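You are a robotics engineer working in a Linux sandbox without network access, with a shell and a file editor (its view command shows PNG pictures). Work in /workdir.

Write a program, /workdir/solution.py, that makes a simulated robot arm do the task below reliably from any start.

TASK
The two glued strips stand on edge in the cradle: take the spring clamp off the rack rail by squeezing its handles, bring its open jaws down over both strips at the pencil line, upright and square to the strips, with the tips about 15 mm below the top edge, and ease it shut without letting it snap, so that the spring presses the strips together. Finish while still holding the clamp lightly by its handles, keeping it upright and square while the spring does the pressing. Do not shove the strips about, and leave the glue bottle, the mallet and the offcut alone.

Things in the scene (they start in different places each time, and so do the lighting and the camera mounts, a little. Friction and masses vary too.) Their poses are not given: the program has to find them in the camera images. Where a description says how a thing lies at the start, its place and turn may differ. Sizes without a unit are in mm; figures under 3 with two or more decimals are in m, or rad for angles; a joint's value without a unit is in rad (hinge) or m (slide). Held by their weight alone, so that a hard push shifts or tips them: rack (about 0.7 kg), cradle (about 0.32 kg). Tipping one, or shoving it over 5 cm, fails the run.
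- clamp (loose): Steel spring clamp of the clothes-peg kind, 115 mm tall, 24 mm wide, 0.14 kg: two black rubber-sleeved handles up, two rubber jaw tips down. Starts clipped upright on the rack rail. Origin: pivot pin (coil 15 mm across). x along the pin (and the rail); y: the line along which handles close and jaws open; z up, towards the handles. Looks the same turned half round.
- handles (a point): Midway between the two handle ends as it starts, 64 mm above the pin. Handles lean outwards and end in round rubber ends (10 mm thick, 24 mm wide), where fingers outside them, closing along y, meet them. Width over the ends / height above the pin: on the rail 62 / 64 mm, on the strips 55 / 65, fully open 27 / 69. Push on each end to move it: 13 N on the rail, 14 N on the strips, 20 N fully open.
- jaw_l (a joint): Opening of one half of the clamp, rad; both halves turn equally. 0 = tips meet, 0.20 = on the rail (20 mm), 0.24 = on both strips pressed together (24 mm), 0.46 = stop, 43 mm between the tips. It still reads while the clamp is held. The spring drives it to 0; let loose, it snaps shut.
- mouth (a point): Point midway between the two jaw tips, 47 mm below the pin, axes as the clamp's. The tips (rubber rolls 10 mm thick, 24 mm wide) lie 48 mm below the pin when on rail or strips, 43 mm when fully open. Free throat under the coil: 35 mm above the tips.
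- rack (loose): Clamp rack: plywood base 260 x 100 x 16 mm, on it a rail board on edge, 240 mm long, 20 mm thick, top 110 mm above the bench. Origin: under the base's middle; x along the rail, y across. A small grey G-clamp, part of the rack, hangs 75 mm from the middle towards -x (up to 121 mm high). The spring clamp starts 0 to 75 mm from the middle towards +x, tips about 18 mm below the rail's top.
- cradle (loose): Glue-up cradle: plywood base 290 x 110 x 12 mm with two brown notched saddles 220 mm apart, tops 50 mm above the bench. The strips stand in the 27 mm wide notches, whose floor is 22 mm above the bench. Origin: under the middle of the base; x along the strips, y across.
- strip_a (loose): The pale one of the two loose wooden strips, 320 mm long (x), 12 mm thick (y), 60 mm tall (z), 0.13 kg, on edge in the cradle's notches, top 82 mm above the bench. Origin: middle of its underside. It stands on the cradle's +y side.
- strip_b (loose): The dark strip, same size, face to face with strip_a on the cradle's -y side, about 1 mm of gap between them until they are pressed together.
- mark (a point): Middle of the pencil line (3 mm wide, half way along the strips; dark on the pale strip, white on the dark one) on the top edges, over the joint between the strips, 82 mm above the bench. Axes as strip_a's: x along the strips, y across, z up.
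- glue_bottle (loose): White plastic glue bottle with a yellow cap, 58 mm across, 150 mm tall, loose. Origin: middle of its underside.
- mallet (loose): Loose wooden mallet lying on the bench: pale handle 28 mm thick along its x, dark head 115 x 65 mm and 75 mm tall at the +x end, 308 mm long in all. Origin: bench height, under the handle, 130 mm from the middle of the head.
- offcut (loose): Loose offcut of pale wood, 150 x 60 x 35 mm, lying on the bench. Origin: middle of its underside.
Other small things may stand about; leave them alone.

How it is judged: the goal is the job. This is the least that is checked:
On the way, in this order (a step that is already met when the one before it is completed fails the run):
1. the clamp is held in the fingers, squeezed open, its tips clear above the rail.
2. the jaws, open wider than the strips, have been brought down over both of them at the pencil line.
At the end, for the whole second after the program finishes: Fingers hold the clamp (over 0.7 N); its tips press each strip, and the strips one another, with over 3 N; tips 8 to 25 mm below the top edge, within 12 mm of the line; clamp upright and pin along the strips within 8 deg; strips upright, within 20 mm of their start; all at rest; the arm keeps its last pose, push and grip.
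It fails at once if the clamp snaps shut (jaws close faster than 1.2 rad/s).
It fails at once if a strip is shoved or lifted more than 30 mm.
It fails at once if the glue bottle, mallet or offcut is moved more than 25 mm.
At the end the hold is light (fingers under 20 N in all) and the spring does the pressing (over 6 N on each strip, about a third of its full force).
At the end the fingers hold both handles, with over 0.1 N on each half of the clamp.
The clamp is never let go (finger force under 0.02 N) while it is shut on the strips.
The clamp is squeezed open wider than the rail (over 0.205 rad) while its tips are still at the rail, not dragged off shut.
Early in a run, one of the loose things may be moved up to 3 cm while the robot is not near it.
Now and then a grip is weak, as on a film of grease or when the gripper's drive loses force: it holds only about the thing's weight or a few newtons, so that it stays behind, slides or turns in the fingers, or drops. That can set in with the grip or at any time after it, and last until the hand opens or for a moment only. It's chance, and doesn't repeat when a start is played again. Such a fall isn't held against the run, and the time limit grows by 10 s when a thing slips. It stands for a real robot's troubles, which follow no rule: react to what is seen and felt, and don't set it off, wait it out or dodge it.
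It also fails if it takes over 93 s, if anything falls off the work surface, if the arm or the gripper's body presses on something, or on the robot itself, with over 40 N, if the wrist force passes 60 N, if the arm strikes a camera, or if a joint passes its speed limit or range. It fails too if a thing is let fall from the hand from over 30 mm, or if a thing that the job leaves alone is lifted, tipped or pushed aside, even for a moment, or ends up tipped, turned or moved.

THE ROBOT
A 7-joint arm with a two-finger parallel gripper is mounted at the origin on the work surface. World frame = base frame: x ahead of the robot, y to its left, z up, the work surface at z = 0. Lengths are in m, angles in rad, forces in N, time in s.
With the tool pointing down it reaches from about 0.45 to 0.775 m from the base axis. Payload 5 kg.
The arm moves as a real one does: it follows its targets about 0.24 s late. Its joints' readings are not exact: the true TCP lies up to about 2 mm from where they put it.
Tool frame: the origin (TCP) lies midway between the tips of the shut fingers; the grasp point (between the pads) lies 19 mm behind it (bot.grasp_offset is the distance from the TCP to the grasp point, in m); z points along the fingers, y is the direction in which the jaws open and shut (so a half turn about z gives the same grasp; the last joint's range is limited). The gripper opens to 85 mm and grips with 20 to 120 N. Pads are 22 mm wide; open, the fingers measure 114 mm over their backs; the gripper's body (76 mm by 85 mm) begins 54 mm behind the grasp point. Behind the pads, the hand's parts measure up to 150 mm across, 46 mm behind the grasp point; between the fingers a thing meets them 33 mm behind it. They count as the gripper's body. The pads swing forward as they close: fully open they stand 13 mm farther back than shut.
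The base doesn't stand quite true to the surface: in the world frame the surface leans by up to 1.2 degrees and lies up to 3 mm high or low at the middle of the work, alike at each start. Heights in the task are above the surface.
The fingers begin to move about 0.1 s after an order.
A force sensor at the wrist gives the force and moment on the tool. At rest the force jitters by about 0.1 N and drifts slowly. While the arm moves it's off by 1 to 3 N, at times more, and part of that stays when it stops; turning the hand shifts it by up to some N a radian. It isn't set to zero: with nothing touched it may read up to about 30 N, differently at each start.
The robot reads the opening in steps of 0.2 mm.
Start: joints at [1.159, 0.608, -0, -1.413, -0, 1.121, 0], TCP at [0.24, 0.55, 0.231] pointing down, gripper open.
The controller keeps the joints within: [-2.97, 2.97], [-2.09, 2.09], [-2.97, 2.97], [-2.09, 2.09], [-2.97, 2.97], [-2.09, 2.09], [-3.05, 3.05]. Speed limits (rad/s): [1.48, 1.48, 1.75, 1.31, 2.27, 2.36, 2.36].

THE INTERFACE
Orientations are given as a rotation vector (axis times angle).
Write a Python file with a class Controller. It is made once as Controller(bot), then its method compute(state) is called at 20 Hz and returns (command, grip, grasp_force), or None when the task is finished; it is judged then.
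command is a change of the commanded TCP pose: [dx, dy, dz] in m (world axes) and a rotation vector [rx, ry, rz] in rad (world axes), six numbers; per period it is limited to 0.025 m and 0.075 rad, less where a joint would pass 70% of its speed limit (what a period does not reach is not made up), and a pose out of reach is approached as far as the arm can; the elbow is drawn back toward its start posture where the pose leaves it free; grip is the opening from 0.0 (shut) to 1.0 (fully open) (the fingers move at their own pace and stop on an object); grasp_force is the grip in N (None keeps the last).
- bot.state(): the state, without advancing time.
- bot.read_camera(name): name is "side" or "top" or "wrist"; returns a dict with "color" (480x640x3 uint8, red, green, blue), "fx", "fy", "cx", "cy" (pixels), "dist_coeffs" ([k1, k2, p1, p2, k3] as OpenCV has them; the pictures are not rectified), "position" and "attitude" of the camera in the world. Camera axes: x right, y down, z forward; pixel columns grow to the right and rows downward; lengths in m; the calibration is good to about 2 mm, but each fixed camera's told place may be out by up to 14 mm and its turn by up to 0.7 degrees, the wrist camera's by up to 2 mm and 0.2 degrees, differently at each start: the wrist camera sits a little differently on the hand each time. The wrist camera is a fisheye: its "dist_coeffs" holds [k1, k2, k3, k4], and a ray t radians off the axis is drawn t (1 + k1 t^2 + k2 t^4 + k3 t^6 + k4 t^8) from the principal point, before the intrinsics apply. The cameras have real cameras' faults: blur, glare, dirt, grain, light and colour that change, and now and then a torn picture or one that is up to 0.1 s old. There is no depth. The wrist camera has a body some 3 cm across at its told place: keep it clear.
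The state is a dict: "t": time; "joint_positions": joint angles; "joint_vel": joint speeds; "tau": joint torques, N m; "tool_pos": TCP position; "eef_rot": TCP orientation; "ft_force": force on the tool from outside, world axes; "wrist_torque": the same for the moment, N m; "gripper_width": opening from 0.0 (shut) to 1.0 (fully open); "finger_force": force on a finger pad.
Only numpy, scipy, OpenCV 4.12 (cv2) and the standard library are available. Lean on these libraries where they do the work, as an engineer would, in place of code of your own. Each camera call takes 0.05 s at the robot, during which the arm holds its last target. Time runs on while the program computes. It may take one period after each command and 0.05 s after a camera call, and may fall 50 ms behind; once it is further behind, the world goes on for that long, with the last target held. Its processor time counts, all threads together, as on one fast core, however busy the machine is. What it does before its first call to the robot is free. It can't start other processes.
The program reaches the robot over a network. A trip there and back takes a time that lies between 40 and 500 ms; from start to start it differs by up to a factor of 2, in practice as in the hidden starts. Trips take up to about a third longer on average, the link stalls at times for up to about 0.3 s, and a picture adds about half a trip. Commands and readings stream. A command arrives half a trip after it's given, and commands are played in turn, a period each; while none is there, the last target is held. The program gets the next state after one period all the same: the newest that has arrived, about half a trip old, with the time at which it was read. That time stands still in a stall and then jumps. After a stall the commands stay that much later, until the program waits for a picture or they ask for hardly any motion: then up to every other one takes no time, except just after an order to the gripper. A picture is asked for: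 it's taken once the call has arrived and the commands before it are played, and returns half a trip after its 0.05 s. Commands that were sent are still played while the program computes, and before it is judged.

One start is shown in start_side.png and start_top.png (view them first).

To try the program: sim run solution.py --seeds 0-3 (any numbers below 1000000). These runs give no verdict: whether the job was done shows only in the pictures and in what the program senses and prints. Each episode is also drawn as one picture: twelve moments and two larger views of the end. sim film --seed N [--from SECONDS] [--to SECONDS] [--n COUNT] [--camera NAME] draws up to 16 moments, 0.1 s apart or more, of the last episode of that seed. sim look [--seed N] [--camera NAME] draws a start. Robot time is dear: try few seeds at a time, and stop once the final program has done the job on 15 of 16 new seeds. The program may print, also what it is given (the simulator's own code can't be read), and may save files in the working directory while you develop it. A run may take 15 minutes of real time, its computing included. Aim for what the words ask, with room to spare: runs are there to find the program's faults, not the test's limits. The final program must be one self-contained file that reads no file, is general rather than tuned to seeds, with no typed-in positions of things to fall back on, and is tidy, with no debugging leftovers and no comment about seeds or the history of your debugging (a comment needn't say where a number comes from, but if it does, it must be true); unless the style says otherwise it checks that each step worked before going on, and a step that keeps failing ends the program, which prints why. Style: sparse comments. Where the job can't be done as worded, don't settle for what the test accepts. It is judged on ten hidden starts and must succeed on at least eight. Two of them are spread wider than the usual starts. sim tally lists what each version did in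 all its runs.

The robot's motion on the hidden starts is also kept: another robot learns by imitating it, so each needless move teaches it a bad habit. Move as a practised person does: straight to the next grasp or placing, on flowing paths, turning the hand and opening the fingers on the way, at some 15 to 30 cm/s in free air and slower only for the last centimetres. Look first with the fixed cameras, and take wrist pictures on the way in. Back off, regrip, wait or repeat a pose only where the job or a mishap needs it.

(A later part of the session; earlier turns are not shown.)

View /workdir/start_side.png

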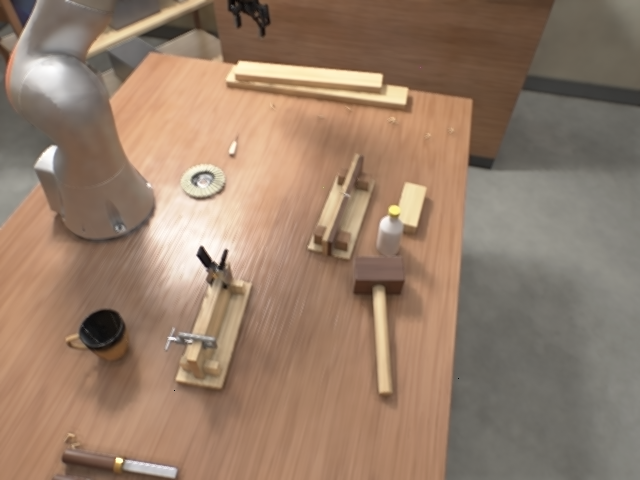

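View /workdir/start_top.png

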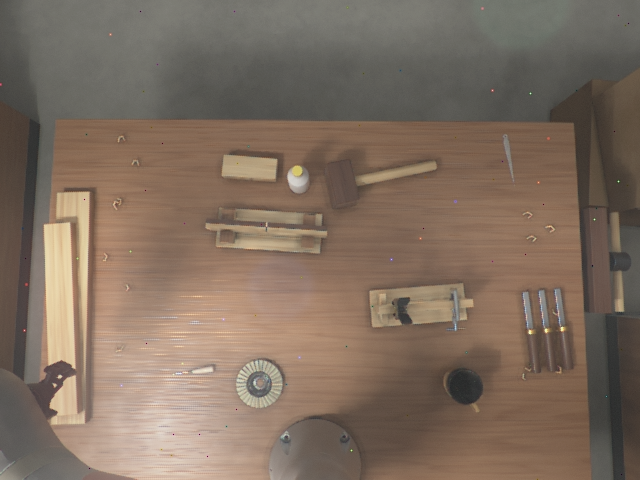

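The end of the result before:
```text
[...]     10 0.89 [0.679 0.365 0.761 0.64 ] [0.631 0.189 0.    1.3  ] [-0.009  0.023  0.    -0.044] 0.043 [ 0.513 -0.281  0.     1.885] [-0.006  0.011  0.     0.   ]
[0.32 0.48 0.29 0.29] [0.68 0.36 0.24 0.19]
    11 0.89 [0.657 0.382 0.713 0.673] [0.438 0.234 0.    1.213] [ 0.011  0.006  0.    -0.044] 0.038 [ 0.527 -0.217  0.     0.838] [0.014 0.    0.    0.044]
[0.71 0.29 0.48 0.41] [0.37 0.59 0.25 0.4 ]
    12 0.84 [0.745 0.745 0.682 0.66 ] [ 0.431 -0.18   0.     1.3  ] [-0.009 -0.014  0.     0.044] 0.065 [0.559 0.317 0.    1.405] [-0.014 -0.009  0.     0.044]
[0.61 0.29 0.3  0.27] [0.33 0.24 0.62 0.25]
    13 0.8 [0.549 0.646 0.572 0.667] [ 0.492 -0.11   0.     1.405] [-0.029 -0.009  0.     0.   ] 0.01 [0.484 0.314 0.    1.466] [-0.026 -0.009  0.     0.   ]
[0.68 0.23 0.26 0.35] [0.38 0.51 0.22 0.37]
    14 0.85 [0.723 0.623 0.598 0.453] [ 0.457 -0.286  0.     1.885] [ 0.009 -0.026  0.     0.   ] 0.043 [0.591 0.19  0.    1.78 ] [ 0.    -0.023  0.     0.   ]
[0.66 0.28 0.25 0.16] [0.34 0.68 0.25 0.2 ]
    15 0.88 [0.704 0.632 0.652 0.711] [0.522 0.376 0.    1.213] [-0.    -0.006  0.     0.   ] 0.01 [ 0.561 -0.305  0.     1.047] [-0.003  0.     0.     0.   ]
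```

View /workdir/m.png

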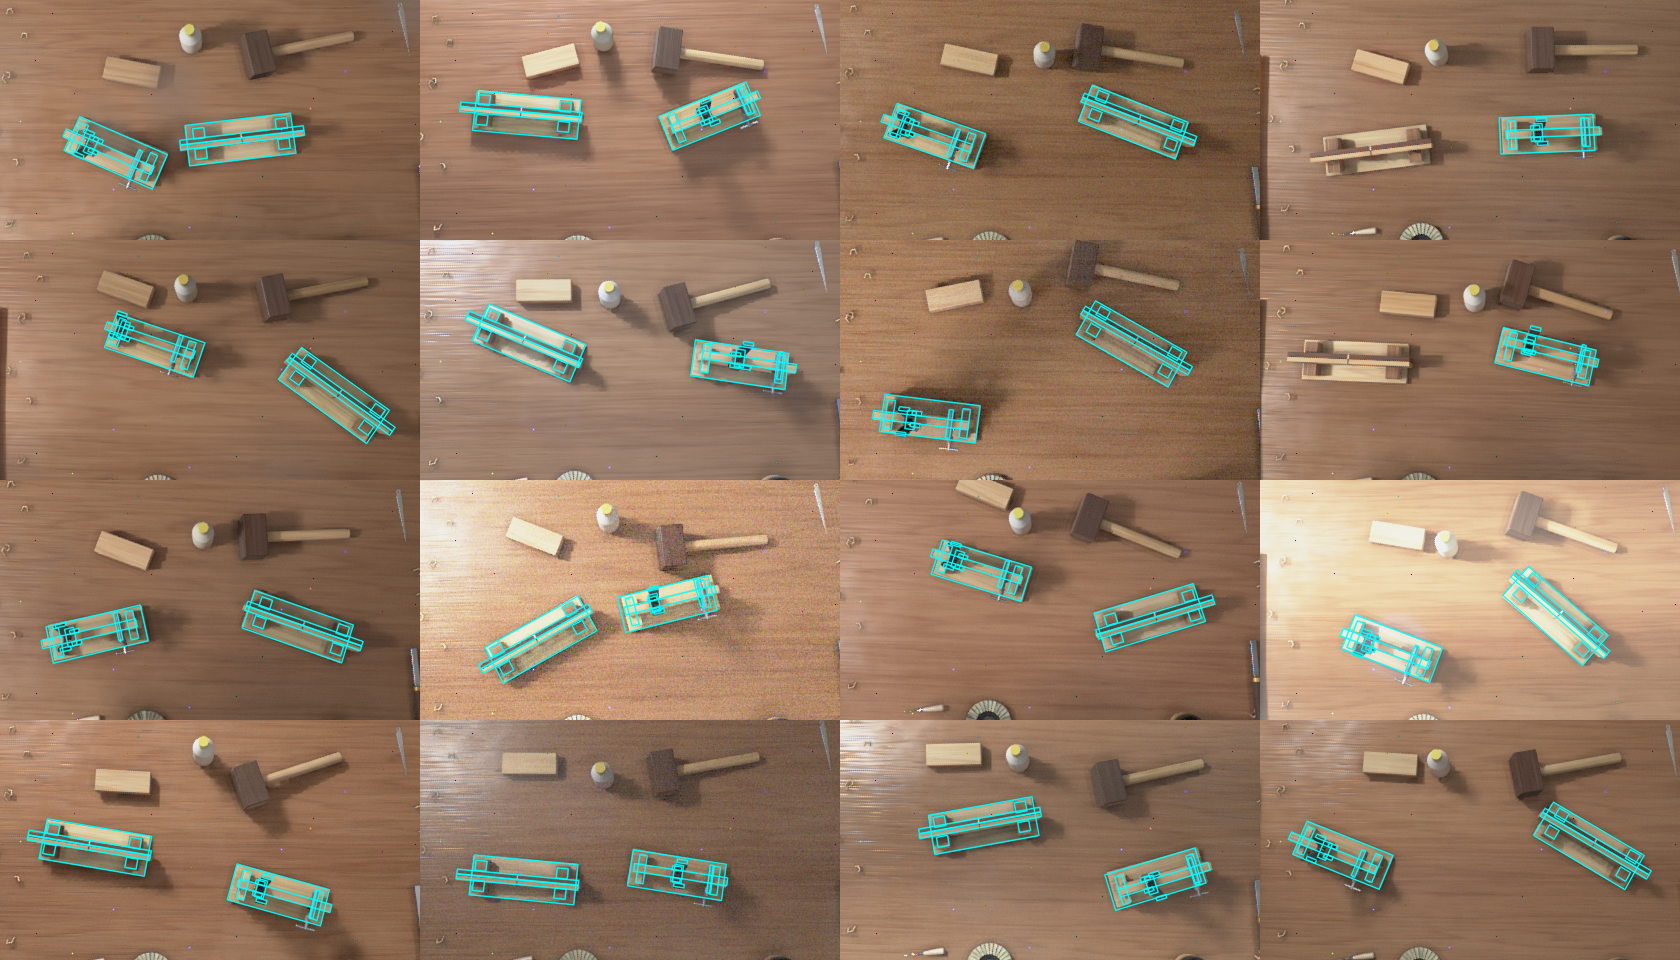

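```bash
cd /workdir; cat > dev/tour_tail.py <<'E'

import pickle,time
def down(yaw): return Rot.from_matrix(yaw_matrix(yaw)@np.diag([1,-1,-1]))
class Controller:
    def __init__(s,bot): s.bot=bot; s.g=s.run(); s.log=[]; s.shots=[]
    def compute(s,st):
        s.st=st
        c=next(s.g,None)
        s.log.append((st,None if c is None else s.p.copy()))
        if c is None: pickle.dump(dict(log=s.log,shots=s.shots,est=s.est),open('/workdir/data/tour.pkl','wb'))
        return c
    def go(s,p,yaw,v=.25):
        p0,y0=s.p.copy(),s.yaw; n=int(max(np.linalg.norm(p-p0)/v,abs(yaw-y0)/.8,.6)*20)
        for k in range(1,n+1):
            a=k/n; a=a*a*(3-2*a); q=p0+(p-p0)*a; y=y0+(yaw-y0)*a
            d=np.r_[q-s.p,0,0,y-s.yaw]; s.p,s.yaw=q,y
            yield d,1.0,40
    def shot(s):
        for _ in range(8): yield np.zeros(6),1.,40
        s.shots.append((s.bot.read_camera('wrist'),s.bot.state())); print(s.p-s.bot.state()['tool_pos'])
    def run(s):
        s.p=s.st['tool_pos'].copy(); m=Rot.from_rotvec(s.st['eef_rot']).as_matrix(); s.yaw=np.arctan2(m[1,0],m[0,0])
        r,sl,c=survey([View(s.bot.read_camera(n),False) for n in('top','side')]); r=r[0][1]; c=c[0][1]; s.est=(r,sl,c)
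        for q in ([sl+.04,.07,.29],[sl,0,.25]):
            yield from s.go(place(r,q),r[3]); yield from s.shot()
        for q in ([0,.07,.26],[0,0,.2]):
            yield from s.go(place(c,q),c[3]); yield from s.shot()
E
cat dev/vis.py dev/tour_tail.py > dev/tour.py
for s in 1 2; do sim run dev/tour.py --seeds $s; mv data/tour.pkl data/tour$s.pkl; done
python3 -c "
import cv2,numpy as np,pickle
I=[s[0]['color'] for i in (1,2) for s in pickle.load(open(f'data/tour{i}.pkl','rb'))['shots']]
cv2.imwrite('m.png',np.vstack([np.hstack([I[0],I[1],I[3]]),np.hstack([I[4],I[5],I[7]])])[...,::-1])"
```

View /workdir/m.png

```text
seed 1: ran (11.94 s, 0.75 s of it while the program computed)
  peaks (forces smoothed over 0.04 s; joint_speed as a share of its limit): {'wrist_N': 1.41, 'joint_speed': 0.56}
  printed:
    [0.63 0.3  0.27 0.37] [0.33 0.64 0.31 0.4 ]
    [ 4.77526015e-05 -1.41667146e-04  1.61062944e-05]
    [ 2.75367766e-04 -4.10966662e-05 -1.36241205e-04]
    [-3.77913548e-05  2.49582587e-04  9.66345868e-06]
    [ 2.43605836e-04 -2.17203914e-05 -2.03907972e-04]
seed 1 drawn, picture: /workdir/pics/film_17_1.png
1 run
seed 2: ran (10.22 s, 0.68 s of it while the program computed)
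  peaks (forces smoothed over 0.04 s; joint_speed as a share of its limit): {'wrist_N': 1.8, 'joint_speed': 0.4}
  printed:
    [0.61 0.27 0.27 0.31] [0.38 0.67 0.25 0.41]
    [ 3.19683807e-04 -1.88039604e-04  7.87783966e-05]
    [ 0.00020759 -0.00023252 -0.00015171]
    [-1.95536651e-05 -2.24217411e-04  9.51854580e-06]
    [ 2.67761044e-04 -9.60639785e-05 -2.40105805e-04]
seed 2 drawn, picture: /workdir/pics/film_18_2.png
1 run
```

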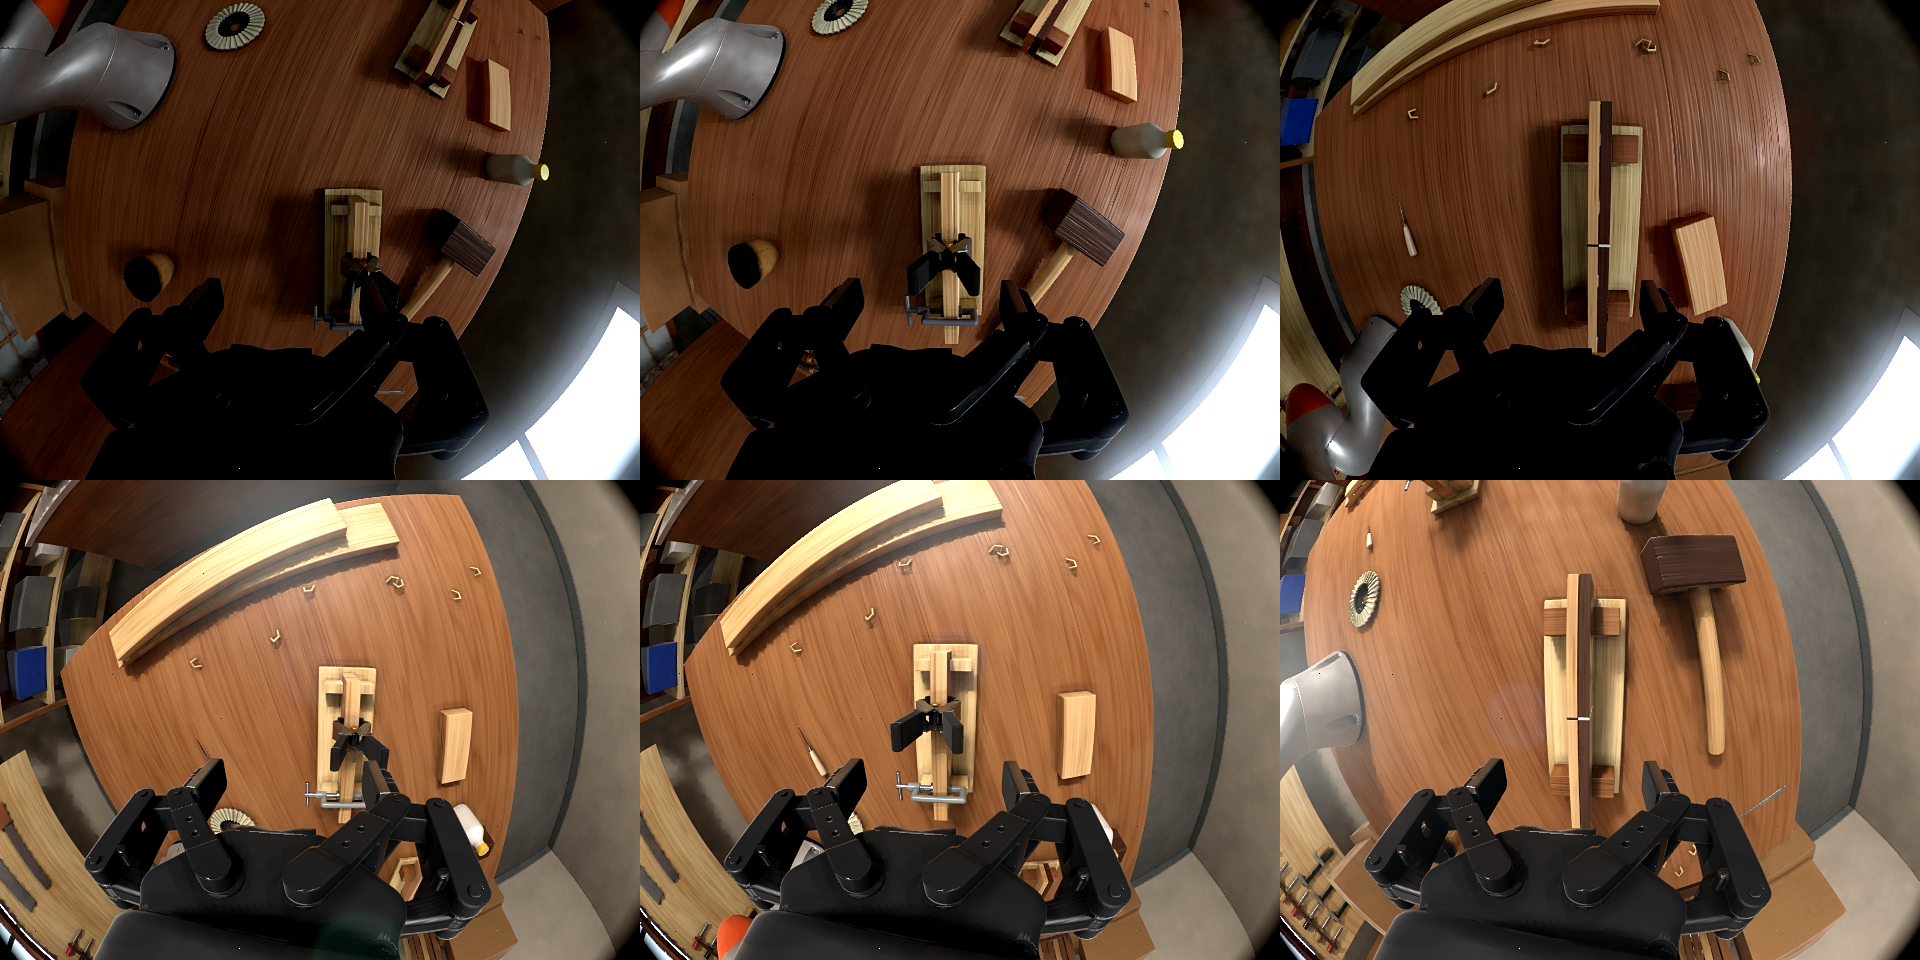

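```bash
cd /workdir; python3 -c "
import cv2,numpy as np,pickle
I=[s[0]['color'] for i in (1,2) for s in pickle.load(open(f'data/tour{i}.pkl','rb'))['shots']]
g=lambda a:(255*(a/255.)**.6).astype(np.uint8)
z=lambda a,k=5:cv2.resize(g(a),None,fx=k,fy=k,interpolation=cv2.INTER_CUBIC)
cv2.imwrite('m.png',np.vstack([np.hstack([z(I[1][155:355,250:370]),z(I[5][155:355,240:360]),z(I[4][155:355,290:410])]),z(I[5][260:380,120:480])])[...,::-1])"
```

View /workdir/m.png

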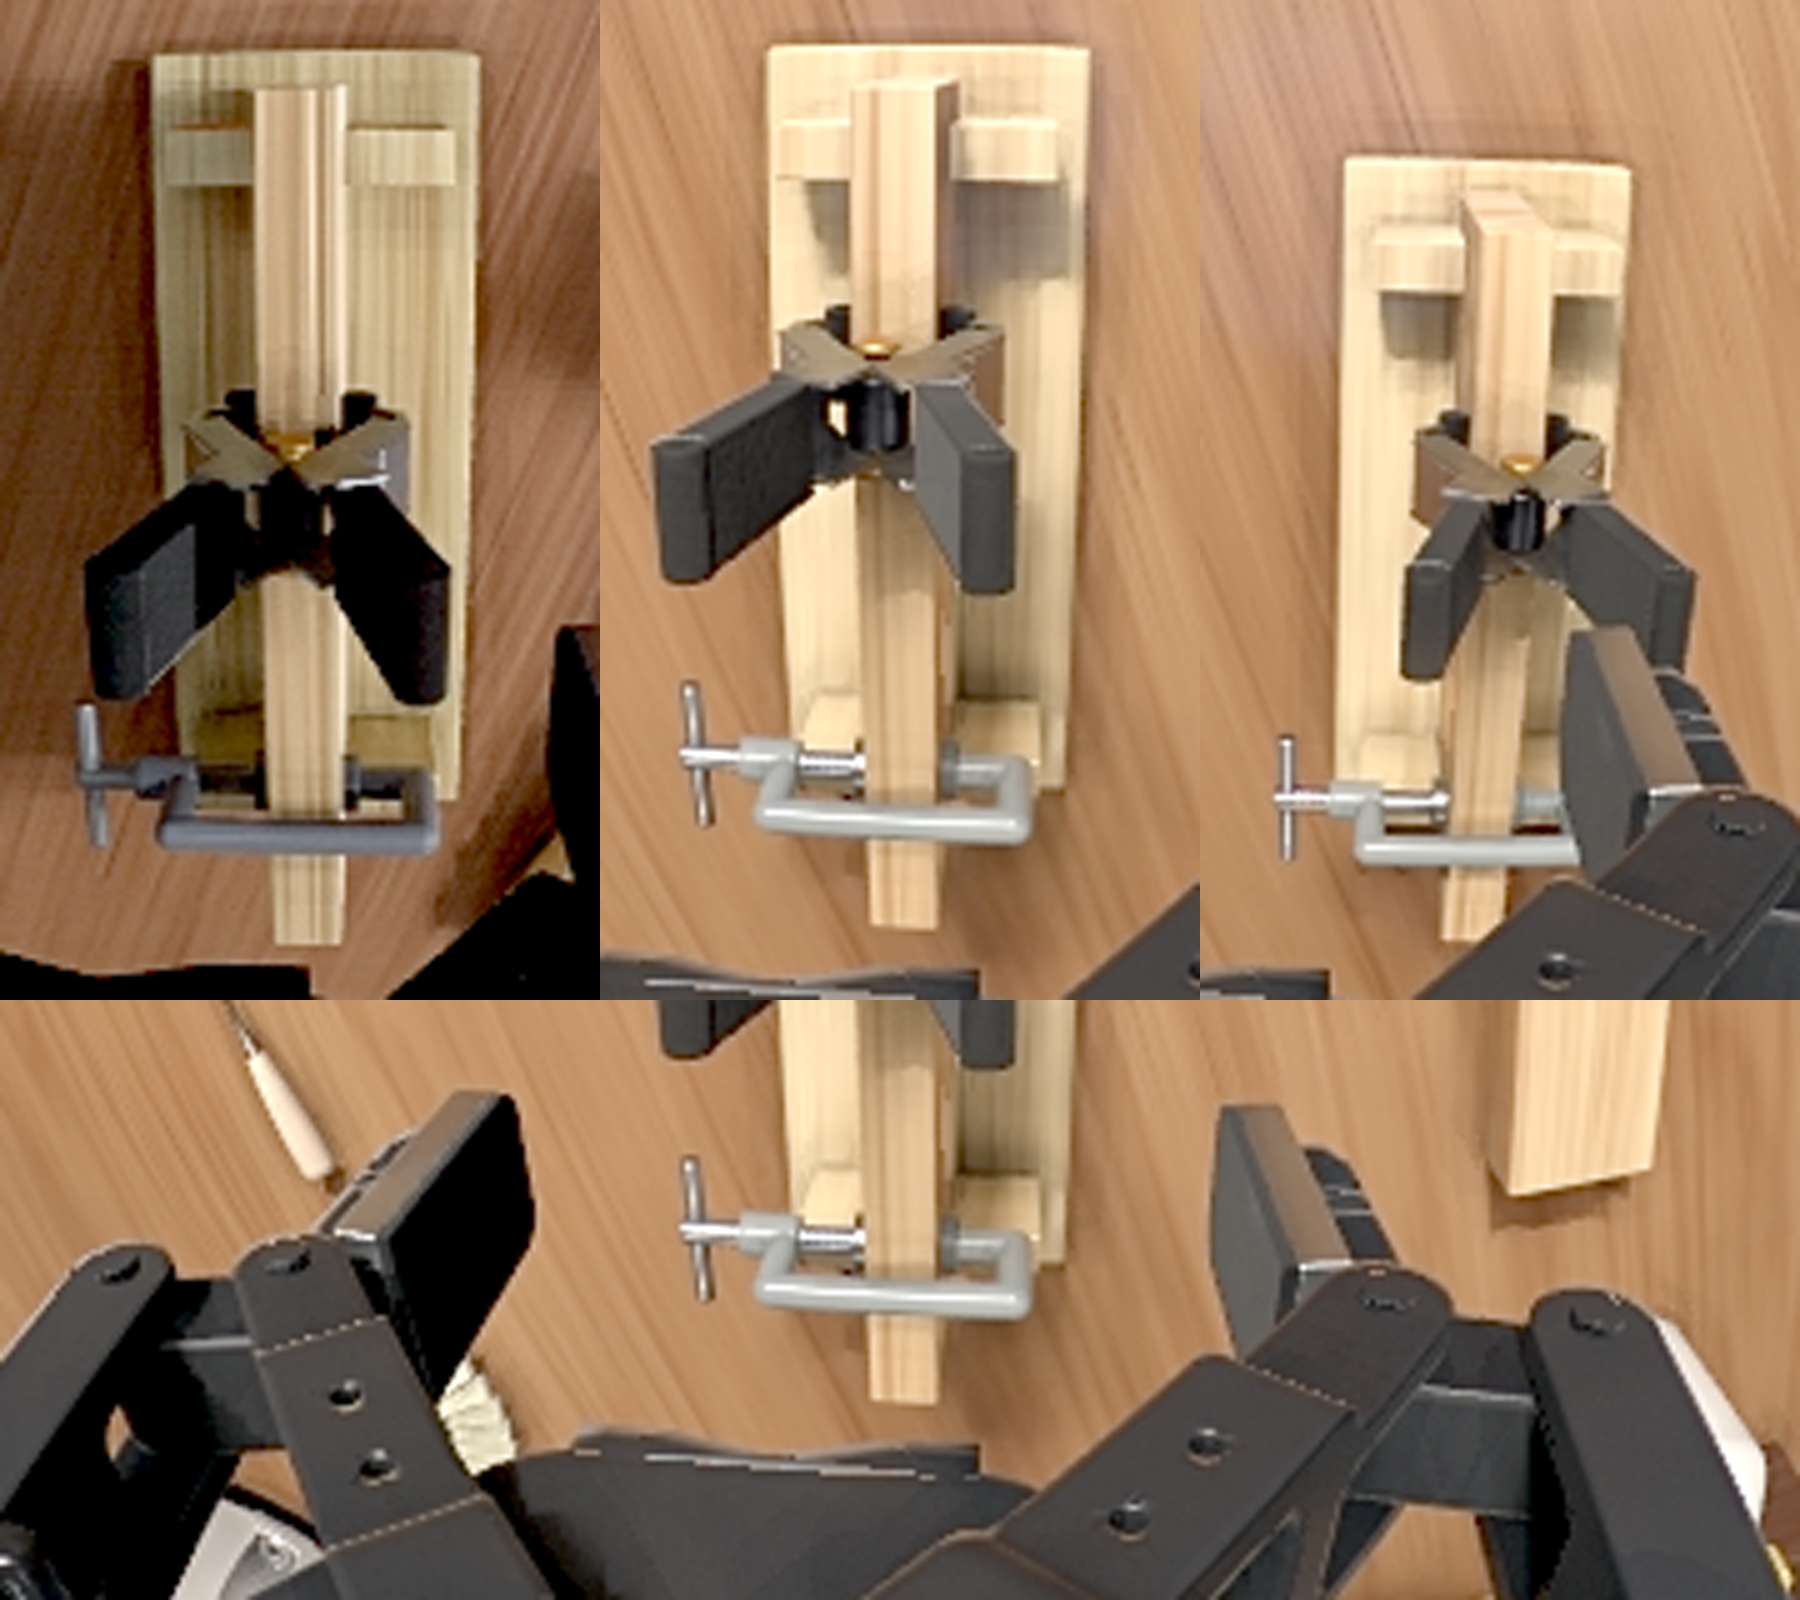

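```bash
cd /workdir; cp dev/vis.py dev/vis0.py; cat > dev/p1_models.py <<'E'
"""Takes the spring clamp off its rack and eases it shut on the two strips at the pencil line."""
import itertools
from collections import namedtuple

import cv2
import numpy as np
from scipy.interpolate import BPoly
from scipy.ndimage import gaussian_filter1d
from scipy.optimize import approx_fprime
from scipy.spatial.transform import Rotation as Rot

cv2.setNumThreads(1)

MM = 0.001
UP = np.array([0.0, 0.0, 1.0])

STROKE = 85 * MM
RAIL_TOP, STRIP_TOP = 110 * MM, 82 * MM
HANDLES_ON_RACK = 204 * MM
HANDLE_ARM, TIP_ARM, ROLL = 69.1 * MM, 50.3 * MM, 5 * MM
HANDLE_SPLAY, TIP_SPLAY = 0.586, 0.1  # angles from the clamp's axis when it is shut
JAW_ON_RAIL = 0.20


# ---------------------------------------------------------------- models

# Rough look of each material: yellowness, brightness, warmth.
BENCH, PLY, PALE = (0.0, 0.55, 1.0), (1.0, 0.75, 0.9), (0.7, 0.85, 0.9)
DARK, BROWN, WHITE = (0.1, 0.25, 0.7), (0.0, 0.45, 1.1), (0.5, 1.0, 0.1)
RUBBER, STEEL = (0.5, -0.3, 0.0), (0.5, 0.45, 0.1)

# A convex solid; `trace` names the edges that are fitted: "top", "outline" or None.
Part = namedtuple("Part", "points look trace")
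CUBE = np.array(list(itertools.product((-0.5, 0.5), repeat=3)))
TOP_FACE = np.array([1, 3, 5, 7])
RING = np.array([(np.cos(a), np.sin(a)) for a in np.arange(12) * np.pi / 6])


def box(centre_mm, size_mm, look, trace=None):
    return Part((CUBE * size_mm + centre_mm) * MM, look, trace)


def prism(profile_yz, width, look, trace=None):
    x = np.repeat([-width / 2, width / 2], len(profile_yz))
    return Part(np.column_stack([x, np.tile(profile_yz, (2, 1))]), look, trace)


def moved(parts, rotation, position):
    return [Part(p.points @ rotation.T + position, p.look, p.trace) for p in parts]


def turn(x=0.0, y=0.0, z=0.0):
    return cv2.Rodrigues(np.array([x, y, z], float))[0]


def jaw_angle(width):
    return HANDLE_SPLAY - np.arcsin((width / 2 - ROLL) / HANDLE_ARM)


def clamp_length(jaw):
    """From the handle ends down to the tips."""
    return HANDLE_ARM * np.cos(HANDLE_SPLAY - jaw) + TIP_ARM * np.cos(TIP_SPLAY + jaw)


def pad_setback(width):
    """How far the finger linkage draws the pads back at this opening."""
    return 56.9 * MM - np.sqrt((57.15 * MM) ** 2 - (width / 2 - 5.6 * MM) ** 2)


def clamp_parts(jaw):
    """The clamp, with the origin midway between its handle ends."""
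    swing = turn(z=jaw - JAW_ON_RAIL)[:2, :2]
    pin = np.array([0, -HANDLE_ARM * np.cos(HANDLE_SPLAY - jaw)])
    shapes = [(RING * 5 + (15, -48), 24, RUBBER, "outline"),
              ([(12, -43), (19, -45), (27, -22), (19, -20)], 21, STEEL, None),
              ([(19, -24), (27, -22), (19, 14), (9, 16), (-3, 0)], 21, STEEL, None),
              (np.vstack([RING * 5 + (26, 64), [(9, 18), (18.5, 15.5)]]), 24, RUBBER, "outline")]
    parts = [prism(RING * 7.5 * MM + pin, 20 * MM, RUBBER)]
    for profile, width, look, trace in shapes:
        swung = np.array(profile) @ swing.T * MM
        parts += [prism(swung * (side, 1) + pin, width * MM, look, trace) for side in (-1, 1)]
    return parts


def pad_parts(width):
    """The finger pads in the tool frame."""
    y, z = width / 2 / MM + 3.7, -pad_setback(width) / MM - 18.7
    return [box((0, side * y, z), (22, 7.4, 37.4), RUBBER, "outline") for side in (-1, 1)]


def hand_parts(width):
    """What else of the hand blocks the wrist camera's view, drawn generously, in the tool frame."""
    y, z = width / 2 / MM, -pad_setback(width) / MM
    finger = np.array([(y + 7, z - 10), (y + 16, z - 10), (y + 24, z - 45), (y + 7, z - 45)])
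    links = np.array([(y - 1, z - 36), (y + 36, z - 38), (70, -90), (4, -92)])
    return ([prism(finger * (side, 1) * MM, 18 * MM, RUBBER) for side in (-1, 1)]
            + [prism(links * (side, 1) * MM, 40 * MM, RUBBER) for side in (-1, 1)]
            + [box((0, 0, -92), (70, 88, 42), RUBBER)])


RACK = [box((0, 0, 8), (260, 100, 16), PLY, "top"),
        *[box((100 * end, 0, 31), (16, 80, 30), PLY) for end in (-1, 1)],
        box((0, 0, 63), (240, 20, 94), PALE, "top"),
        box((-75, 42, 90), (8, 64, 8), STEEL), box((-75, -22, 90), (8, 24, 8), STEEL),
        box((-75, 2, 117), (9, 74, 9), STEEL)]
CRADLE = [box((0, 0, 6), (290, 110, 12), PLY, "top"),
          *[box((110 * end, 30.5 * side, 31), (30, 34, 38), BROWN) for end in (-1, 1) for side in (-1, 1)],
          box((0, 6.3, 52), (320, 12.4, 60), PALE, "top"), box((0, -6.3, 52), (320, 12.4, 60), DARK, "top")]


def fixture(parts, pose):
    """Pose: x, y, z, yaw, then the bench's lean about the world's x and y."""
    return moved(parts, turn(*pose[4:6]) @ turn(z=pose[3]), pose[:3])


def on_fixture(point, pose):
    return turn(*pose[4:6]) @ turn(z=pose[3]) @ point + pose[:3]


def cradle_scene(pose):
    return fixture(CRADLE, pose)


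def handles_on_rack(pose):
    return pose[6:9] + HANDLES_ON_RACK * UP


def rack_scene(pose):
    """The pose goes on with the handles' offset along, across and above the rail, and the clamp's pitch."""
    lean = turn(-pose[7] / clamp_length(JAW_ON_RAIL), pose[9])
    return fixture(RACK + moved(CLAMP_ON_RAIL, lean, handles_on_rack(pose)), pose)


CLAMP_ON_RAIL = clamp_parts(JAW_ON_RAIL)
E
cat > dev/p3_edges.py <<'E'


# ---------------------------------------------------------------- fine fit to edges

Fit = namedtuple("Fit", "pose support")


def edge_samples(view, parts, blockers):
    """Unhidden points on the traced edges: the two vertices each lies between, its share of the way, its part."""
    flat = [view.overhead(p.points).astype(np.float32) for p in parts + blockers]
    hulls = [cv2.convexHull(f) for f in flat]
    tops = [p.points[:, 2].max() for p in parts] + [np.inf] * len(blockers)
    starts = np.cumsum([0] + [len(p.points) for p in parts])
    samples = []
    for i, part in enumerate(parts):
        if part.trace is None:
            continue
        used = TOP_FACE if part.trace == "top" else np.arange(len(part.points))
        ring = used[cv2.convexHull(flat[i][used], returnPoints=False).ravel()]
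        covers = [h for h, top in zip(hulls, tops) if top > tops[i] + 2 * MM]
        px = view.project(part.points)
        for a, b in zip(ring, np.roll(ring, -1)):
            count = int(round(min(np.linalg.norm(px[a] - px[b]), 400) / (7 if part.trace == "top" else 3)))
            for share in (np.arange(count) + 0.5) / max(count, 1):
                at = tuple(map(float, flat[i][a] + share * (flat[i][b] - flat[i][a])))
                if all(cv2.pointPolygonTest(h, at, True) < -1.5 for h in covers):
                    samples.append((starts[i] + a, starts[i] + b, share, i))
    a, b, share, owner = np.array(samples).reshape(-1, 4).T
    return a.astype(int), b.astype(int), share[:, None], owner.astype(int)


def edge_offsets(view, px, normal, dark_inside, reach):
    """Distance in pixels along each normal to the likeliest edge, and that edge's strength."""
    steps = np.arange(-reach - 2, reach + 2.01, 0.25)
    tangent = normal[:, ::-1] * (1, -1)
    profile = 0
    for side in (-1, 0, 1):
        grid = (px + side * tangent)[:, None] + steps[:, None] * normal[:, None]
        profile = profile + cv2.remap(view.tone, grid.astype(np.float32), None, cv2.INTER_LINEAR) / 3
    slope = 4 * gaussian_filter1d(profile, 2.5, axis=1, order=1)
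    strength = np.linalg.norm(slope, axis=2)
    strength[dark_inside[:, None] & (slope.sum(2) < 0)] = 0
    peak = (strength > np.roll(strength, 1, 1)) & (strength >= np.roll(strength, -1, 1)) & (abs(steps) <= reach)
    strength *= peak
    best = np.argmax(strength * np.exp(-(steps / reach) ** 2), axis=1)
    return steps[best], strength[np.arange(len(px)), best]


def fit_edges(view, scene, pose, spread, blockers, reaches=(7, 5, 3, 2, 2)):
    """Robust Gauss-Newton fit of scene(pose) to the picture's edges, `spread` being the start's uncertainty.

    The support is, for each material, the share of its edges that were found where the fit puts them.
    """
    prior, spread = np.array(pose, float), np.array(spread)
    change = np.zeros(len(prior))
    for reach in reaches:
        parts = scene(prior + spread * change)
        a, b, share, owner = edge_samples(view, parts, blockers)
        if len(a) < 8:
            return Fit(prior, {p.look: 0.0 for p in parts})

        def pixels(change, nudge=0.0):
            points = np.vstack([p.points for p in scene(prior + spread * change)])
            return view.project(points[a] + (share + nudge) * (points[b] - points[a]))

        px = pixels(change)
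        normal = (pixels(change, 0.01) - px)[:, ::-1] * (-1, 1)
        normal /= np.linalg.norm(normal, axis=1, keepdims=True)
        dark = np.array([p.look == RUBBER for p in parts])[owner]
        offset, strength = edge_offsets(view, px, normal, dark, reach)
        jacobian = approx_fprime(change, lambda c: (pixels(c) * normal).sum(1), 1e-4)
        miss = offset
        for scale in np.geomspace(reach, 0.6, 6):
            weight = np.minimum(strength / 0.6, 1) / (1 + (miss / scale) ** 2) ** 2
            weighted = jacobian.T * weight
            step = np.linalg.solve(weighted @ jacobian + np.eye(len(prior)), weighted @ offset - change)
            miss = offset - jacobian @ step
        change = change + step
    found = (abs(miss) < 1.2) & (strength > 0.2)
    looks = [parts[i].look for i in owner]
    support = {p.look: sum(f for f, look in zip(found, looks) if look == p.look) / max(looks.count(p.look), 1)
               for p in parts}
    view.dbg = (px, normal, offset, found)  # DEV
    return Fit(prior + spread * change, support)
E
cat > dev/p2_view.py <<'E'


# ---------------------------------------------------------------- pictures and coarse search

class View:
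    def __init__(self, shot, fisheye=False):
        self.eye = np.array(shot["position"], float)
        self.axes = turn(*shot["attitude"])
        self.K = np.array([[shot["fx"], 0, shot["cx"]], [0, shot["fy"], shot["cy"]], [0, 0, 1]])
        self.dist = np.array(shot["dist_coeffs"], float)
        self.lens = cv2.fisheye if fisheye else cv2
        self.rgb = shot["color"].astype(np.float32)
        self.tone = cv2.sqrt(self.rgb + 8)

    def project(self, points):
        local = (points - self.eye) @ self.axes
        return self.lens.projectPoints(local[:, None], np.zeros(3), np.zeros(3), self.K, self.dist)[0][:, 0]

    def overhead(self, points):
        """Pixels of an ideal camera at the same place that looks straight down."""
        rays = points - self.eye
        return self.K[0, 0] * rays[:, :2] / -rays[:, 2:]
E
cat > dev/util.py <<'E'
import pickle,time,glob
import numpy as np, cv2
np.set_printoptions(suppress=True,precision=2,linewidth=200)
def overlay(v,dbgs,x0,y0,w,h,k=5,parts=()):
    im=cv2.resize((255*(v.rgb[y0:y0+h,x0:x0+w]/255)**.6).astype(np.uint8),None,fx=k,fy=k,interpolation=cv2.INTER_CUBIC)
    T=lambda p:tuple(np.round((p-(x0,y0)+.5)*k-.5).astype(int).tolist())
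    for p in parts:
        ring=cv2.convexHull(v.overhead(p.points).astype(np.float32),returnPoints=False).ravel()
        P=np.vstack([np.linspace(p.points[a],p.points[b],8) for a,b in zip(ring,np.roll(ring,-1))])
        cv2.polylines(im,[np.array([T(q) for q in v.project(P)])],True,(0,200,255),1)
    for px,n,o,f in dbgs:
        for p,g in zip(px,f): cv2.circle(im,T(p),2,(0,255,0) if g else (255,0,0),-1)
    return im
E
cat > dev/t2.py <<'E'
exec(open('dev/util.py').read())
for f in ('p1_models','p2_view','p3_edges'): exec(open(f'dev/{f}.py').read())
import sys; sys.path.insert(0,'dev'); import vis0
I=[];J=[]
for i in (1,2):
    d=pickle.load(open(f'data/tour{i}.pkl','rb')); r,sl,c=d['est']
    for k,(sh,st) in enumerate(d['shots']):
        v=View(sh,True); R=turn(*st['eef_rot']); P=st['tool_pos']
        hand=moved(hand_parts(STROKE),R,P)
        f=fit_edges(v,lambda p:moved(pad_parts(STROKE),R,P+R@p),np.zeros(3),[.0015]*3,hand); d0=v.dbg
        print('mount',f.pose*1000,f.support.values()); v.eye=v.eye-R@f.pose
        hand+=moved(pad_parts(STROKE),R,P)
        t=time.process_time()
        if k<2:
            s,p=vis0.search(vis0.Plan(vis0.View(sh,True),r,.35,.003),vis0.rack_with_clamp(sl),r,.04,(-3,0,3))
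            t=time.process_time()
            f=fit_edges(v,rack_scene,np.r_[p,0,0,sl,0,0,0],[.01,.01,.005,.05,.015,.015,.01,.001,.001,.01],hand); sc=rack_scene
        else:
            s,p=vis0.search(vis0.Plan(vis0.View(sh,True),c,.35,.003),vis0.CRADLE,c,.04,(-3,0,3))
            f=fit_edges(v,cradle_scene,np.r_[p,0,0],[.01,.01,.005,.05,.015,.015],hand); sc=cradle_scene
        print(i,k,round(s,2),p*1000,f.pose*1000,np.array(list(f.support.values())),time.process_time()-t)
        if k==1: I.append(overlay(v,[d0,v.dbg],190,150,210,210,4,sc(f.pose)+hand))
        if k==3: J.append(overlay(v,[d0,v.dbg],190,80,210,280,4,sc(f.pose)))
cv2.imwrite('m.png',np.vstack([np.hstack(I),np.hstack(J)])[...,::-1])
E
python3 dev/t2.py
```

View /workdir/m.png

```text
mount [-0.37  0.16 -0.1 ] dict_values([np.float64(0.1875)])
1 0 0.5 [ 590.61 -224.77    0.   1876.23] [ 593.71 -220.31   -1.55 1924.59   -0.51  -14.07   29.86    0.32   -0.05    0.46] [1.   0.93 0.   0.63] 0.030864906000000136
mount [-3.31 -0.   -1.64] dict_values([np.float64(0.75)])
1 1 0.74 [ 595.71 -224.45    0.   1928.59] [ 593.04 -217.37   -0.87 1926.47    0.19  -14.81   31.5     0.85    0.17    3.16] [1.  1.  0.  0.8] 0.03740411300000002
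mount [-0.73  0.21  0.12] dict_values([np.float64(0.38461538461538464)])
1 2 0.61 [ 606.26  288.65    0.   1466.08] [ 608.66  286.78   -4.11 1451.45   -7.7   -21.13] [1. 0. 1. 1.] 0.06287926299999991
mount [0.25 0.28 0.23] dict_values([np.float64(0.1875)])
1 3 0.63 [ 608.5   289.03    0.   1466.08] [ 608.43  285.98   -3.87 1451.14   -9.43  -25.87] [1. 0. 1. 1.] 0.06139683099999993
mount [-3.28 -0.   -1.63] dict_values([np.float64(0.5)])
2 0 0.64 [ 529.92  307.08    0.   1204.28] [ 534.29  307.88   -6.14 1240.54  -12.08  -20.42   47.67    0.36   -0.08   -1.14] [1.   1.   0.   0.83] 0.03364312800000002
Traceback (most recent call last):
  File "/workdir/dev/t2.py", line 10, in <module>
    f=fit_edges(v,lambda p:moved(pad_parts(STROKE),R,P+R@p),np.zeros(3),[.0015]*3,hand); d0=v.dbg
                                                                                            ^^^^^
AttributeError: 'View' object has no attribute 'dbg'
```

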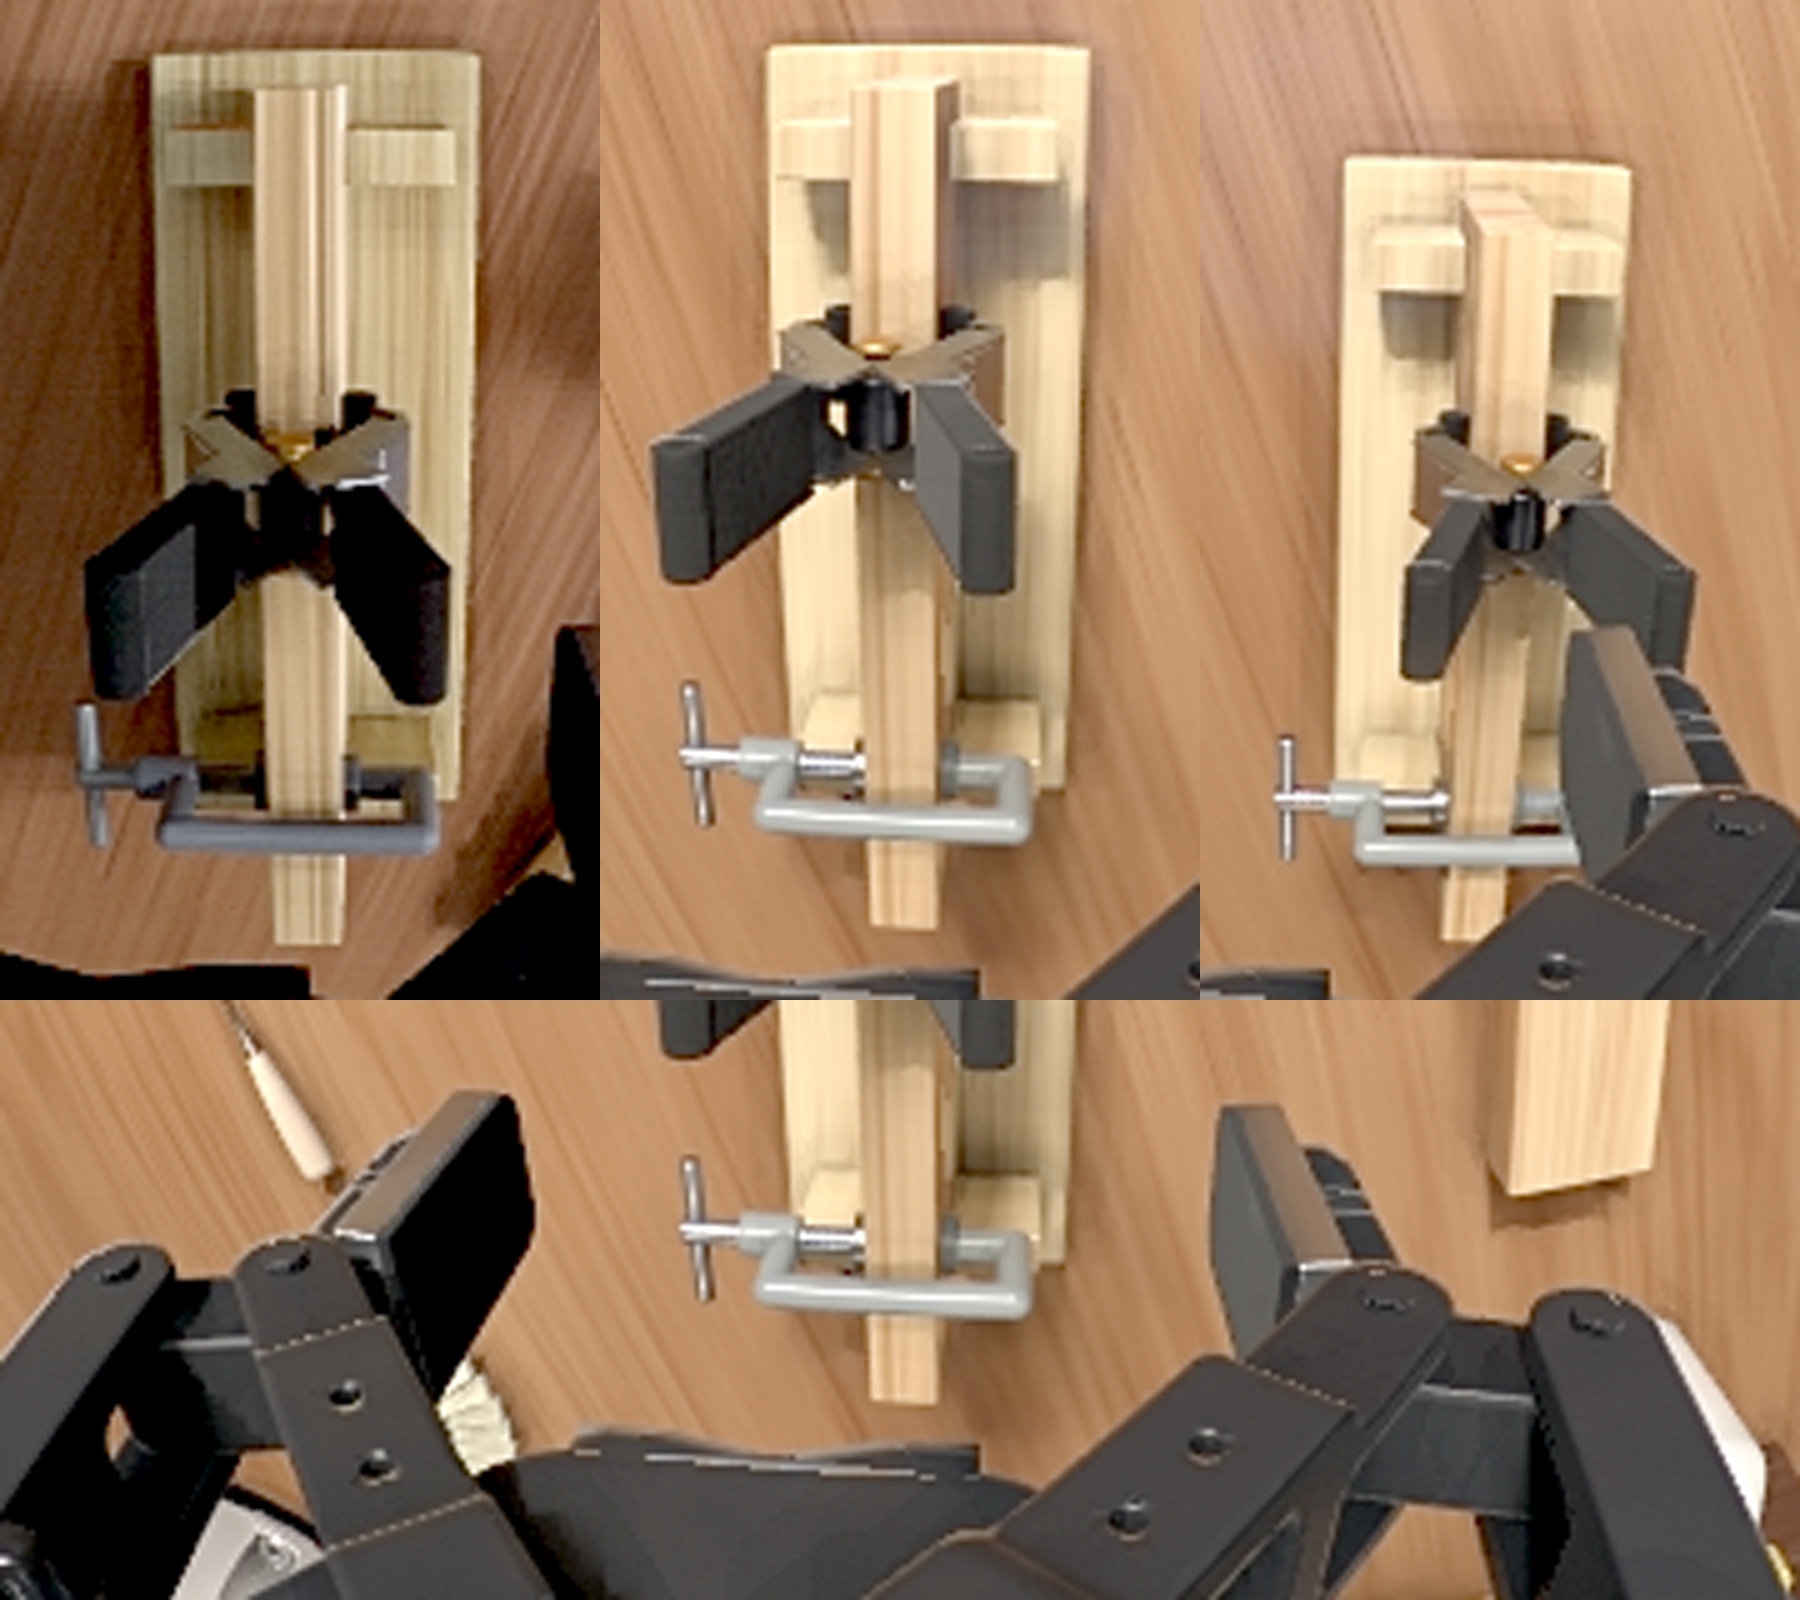

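```bash
cd /workdir; cat > dev/t3.py <<'E'
exec(open('dev/util.py').read())
for f in ('p1_models','p2_view','p3_edges'): exec(open(f'dev/{f}.py').read())
I=[]
for i in (1,2):
    sh,st=pickle.load(open(f'data/tour{i}.pkl','rb'))['shots'][1]
    v=View(sh,True); R=turn(*st['eef_rot']); P=st['tool_pos']
    I.append(overlay(v,[],120,255,360,130,5,moved(pad_parts(STROKE)+hand_parts(STROKE),R,P)))
cv2.imwrite('m.png',np.vstack(I)[...,::-1])
E
python3 dev/t3.py
```

View /workdir/m.png

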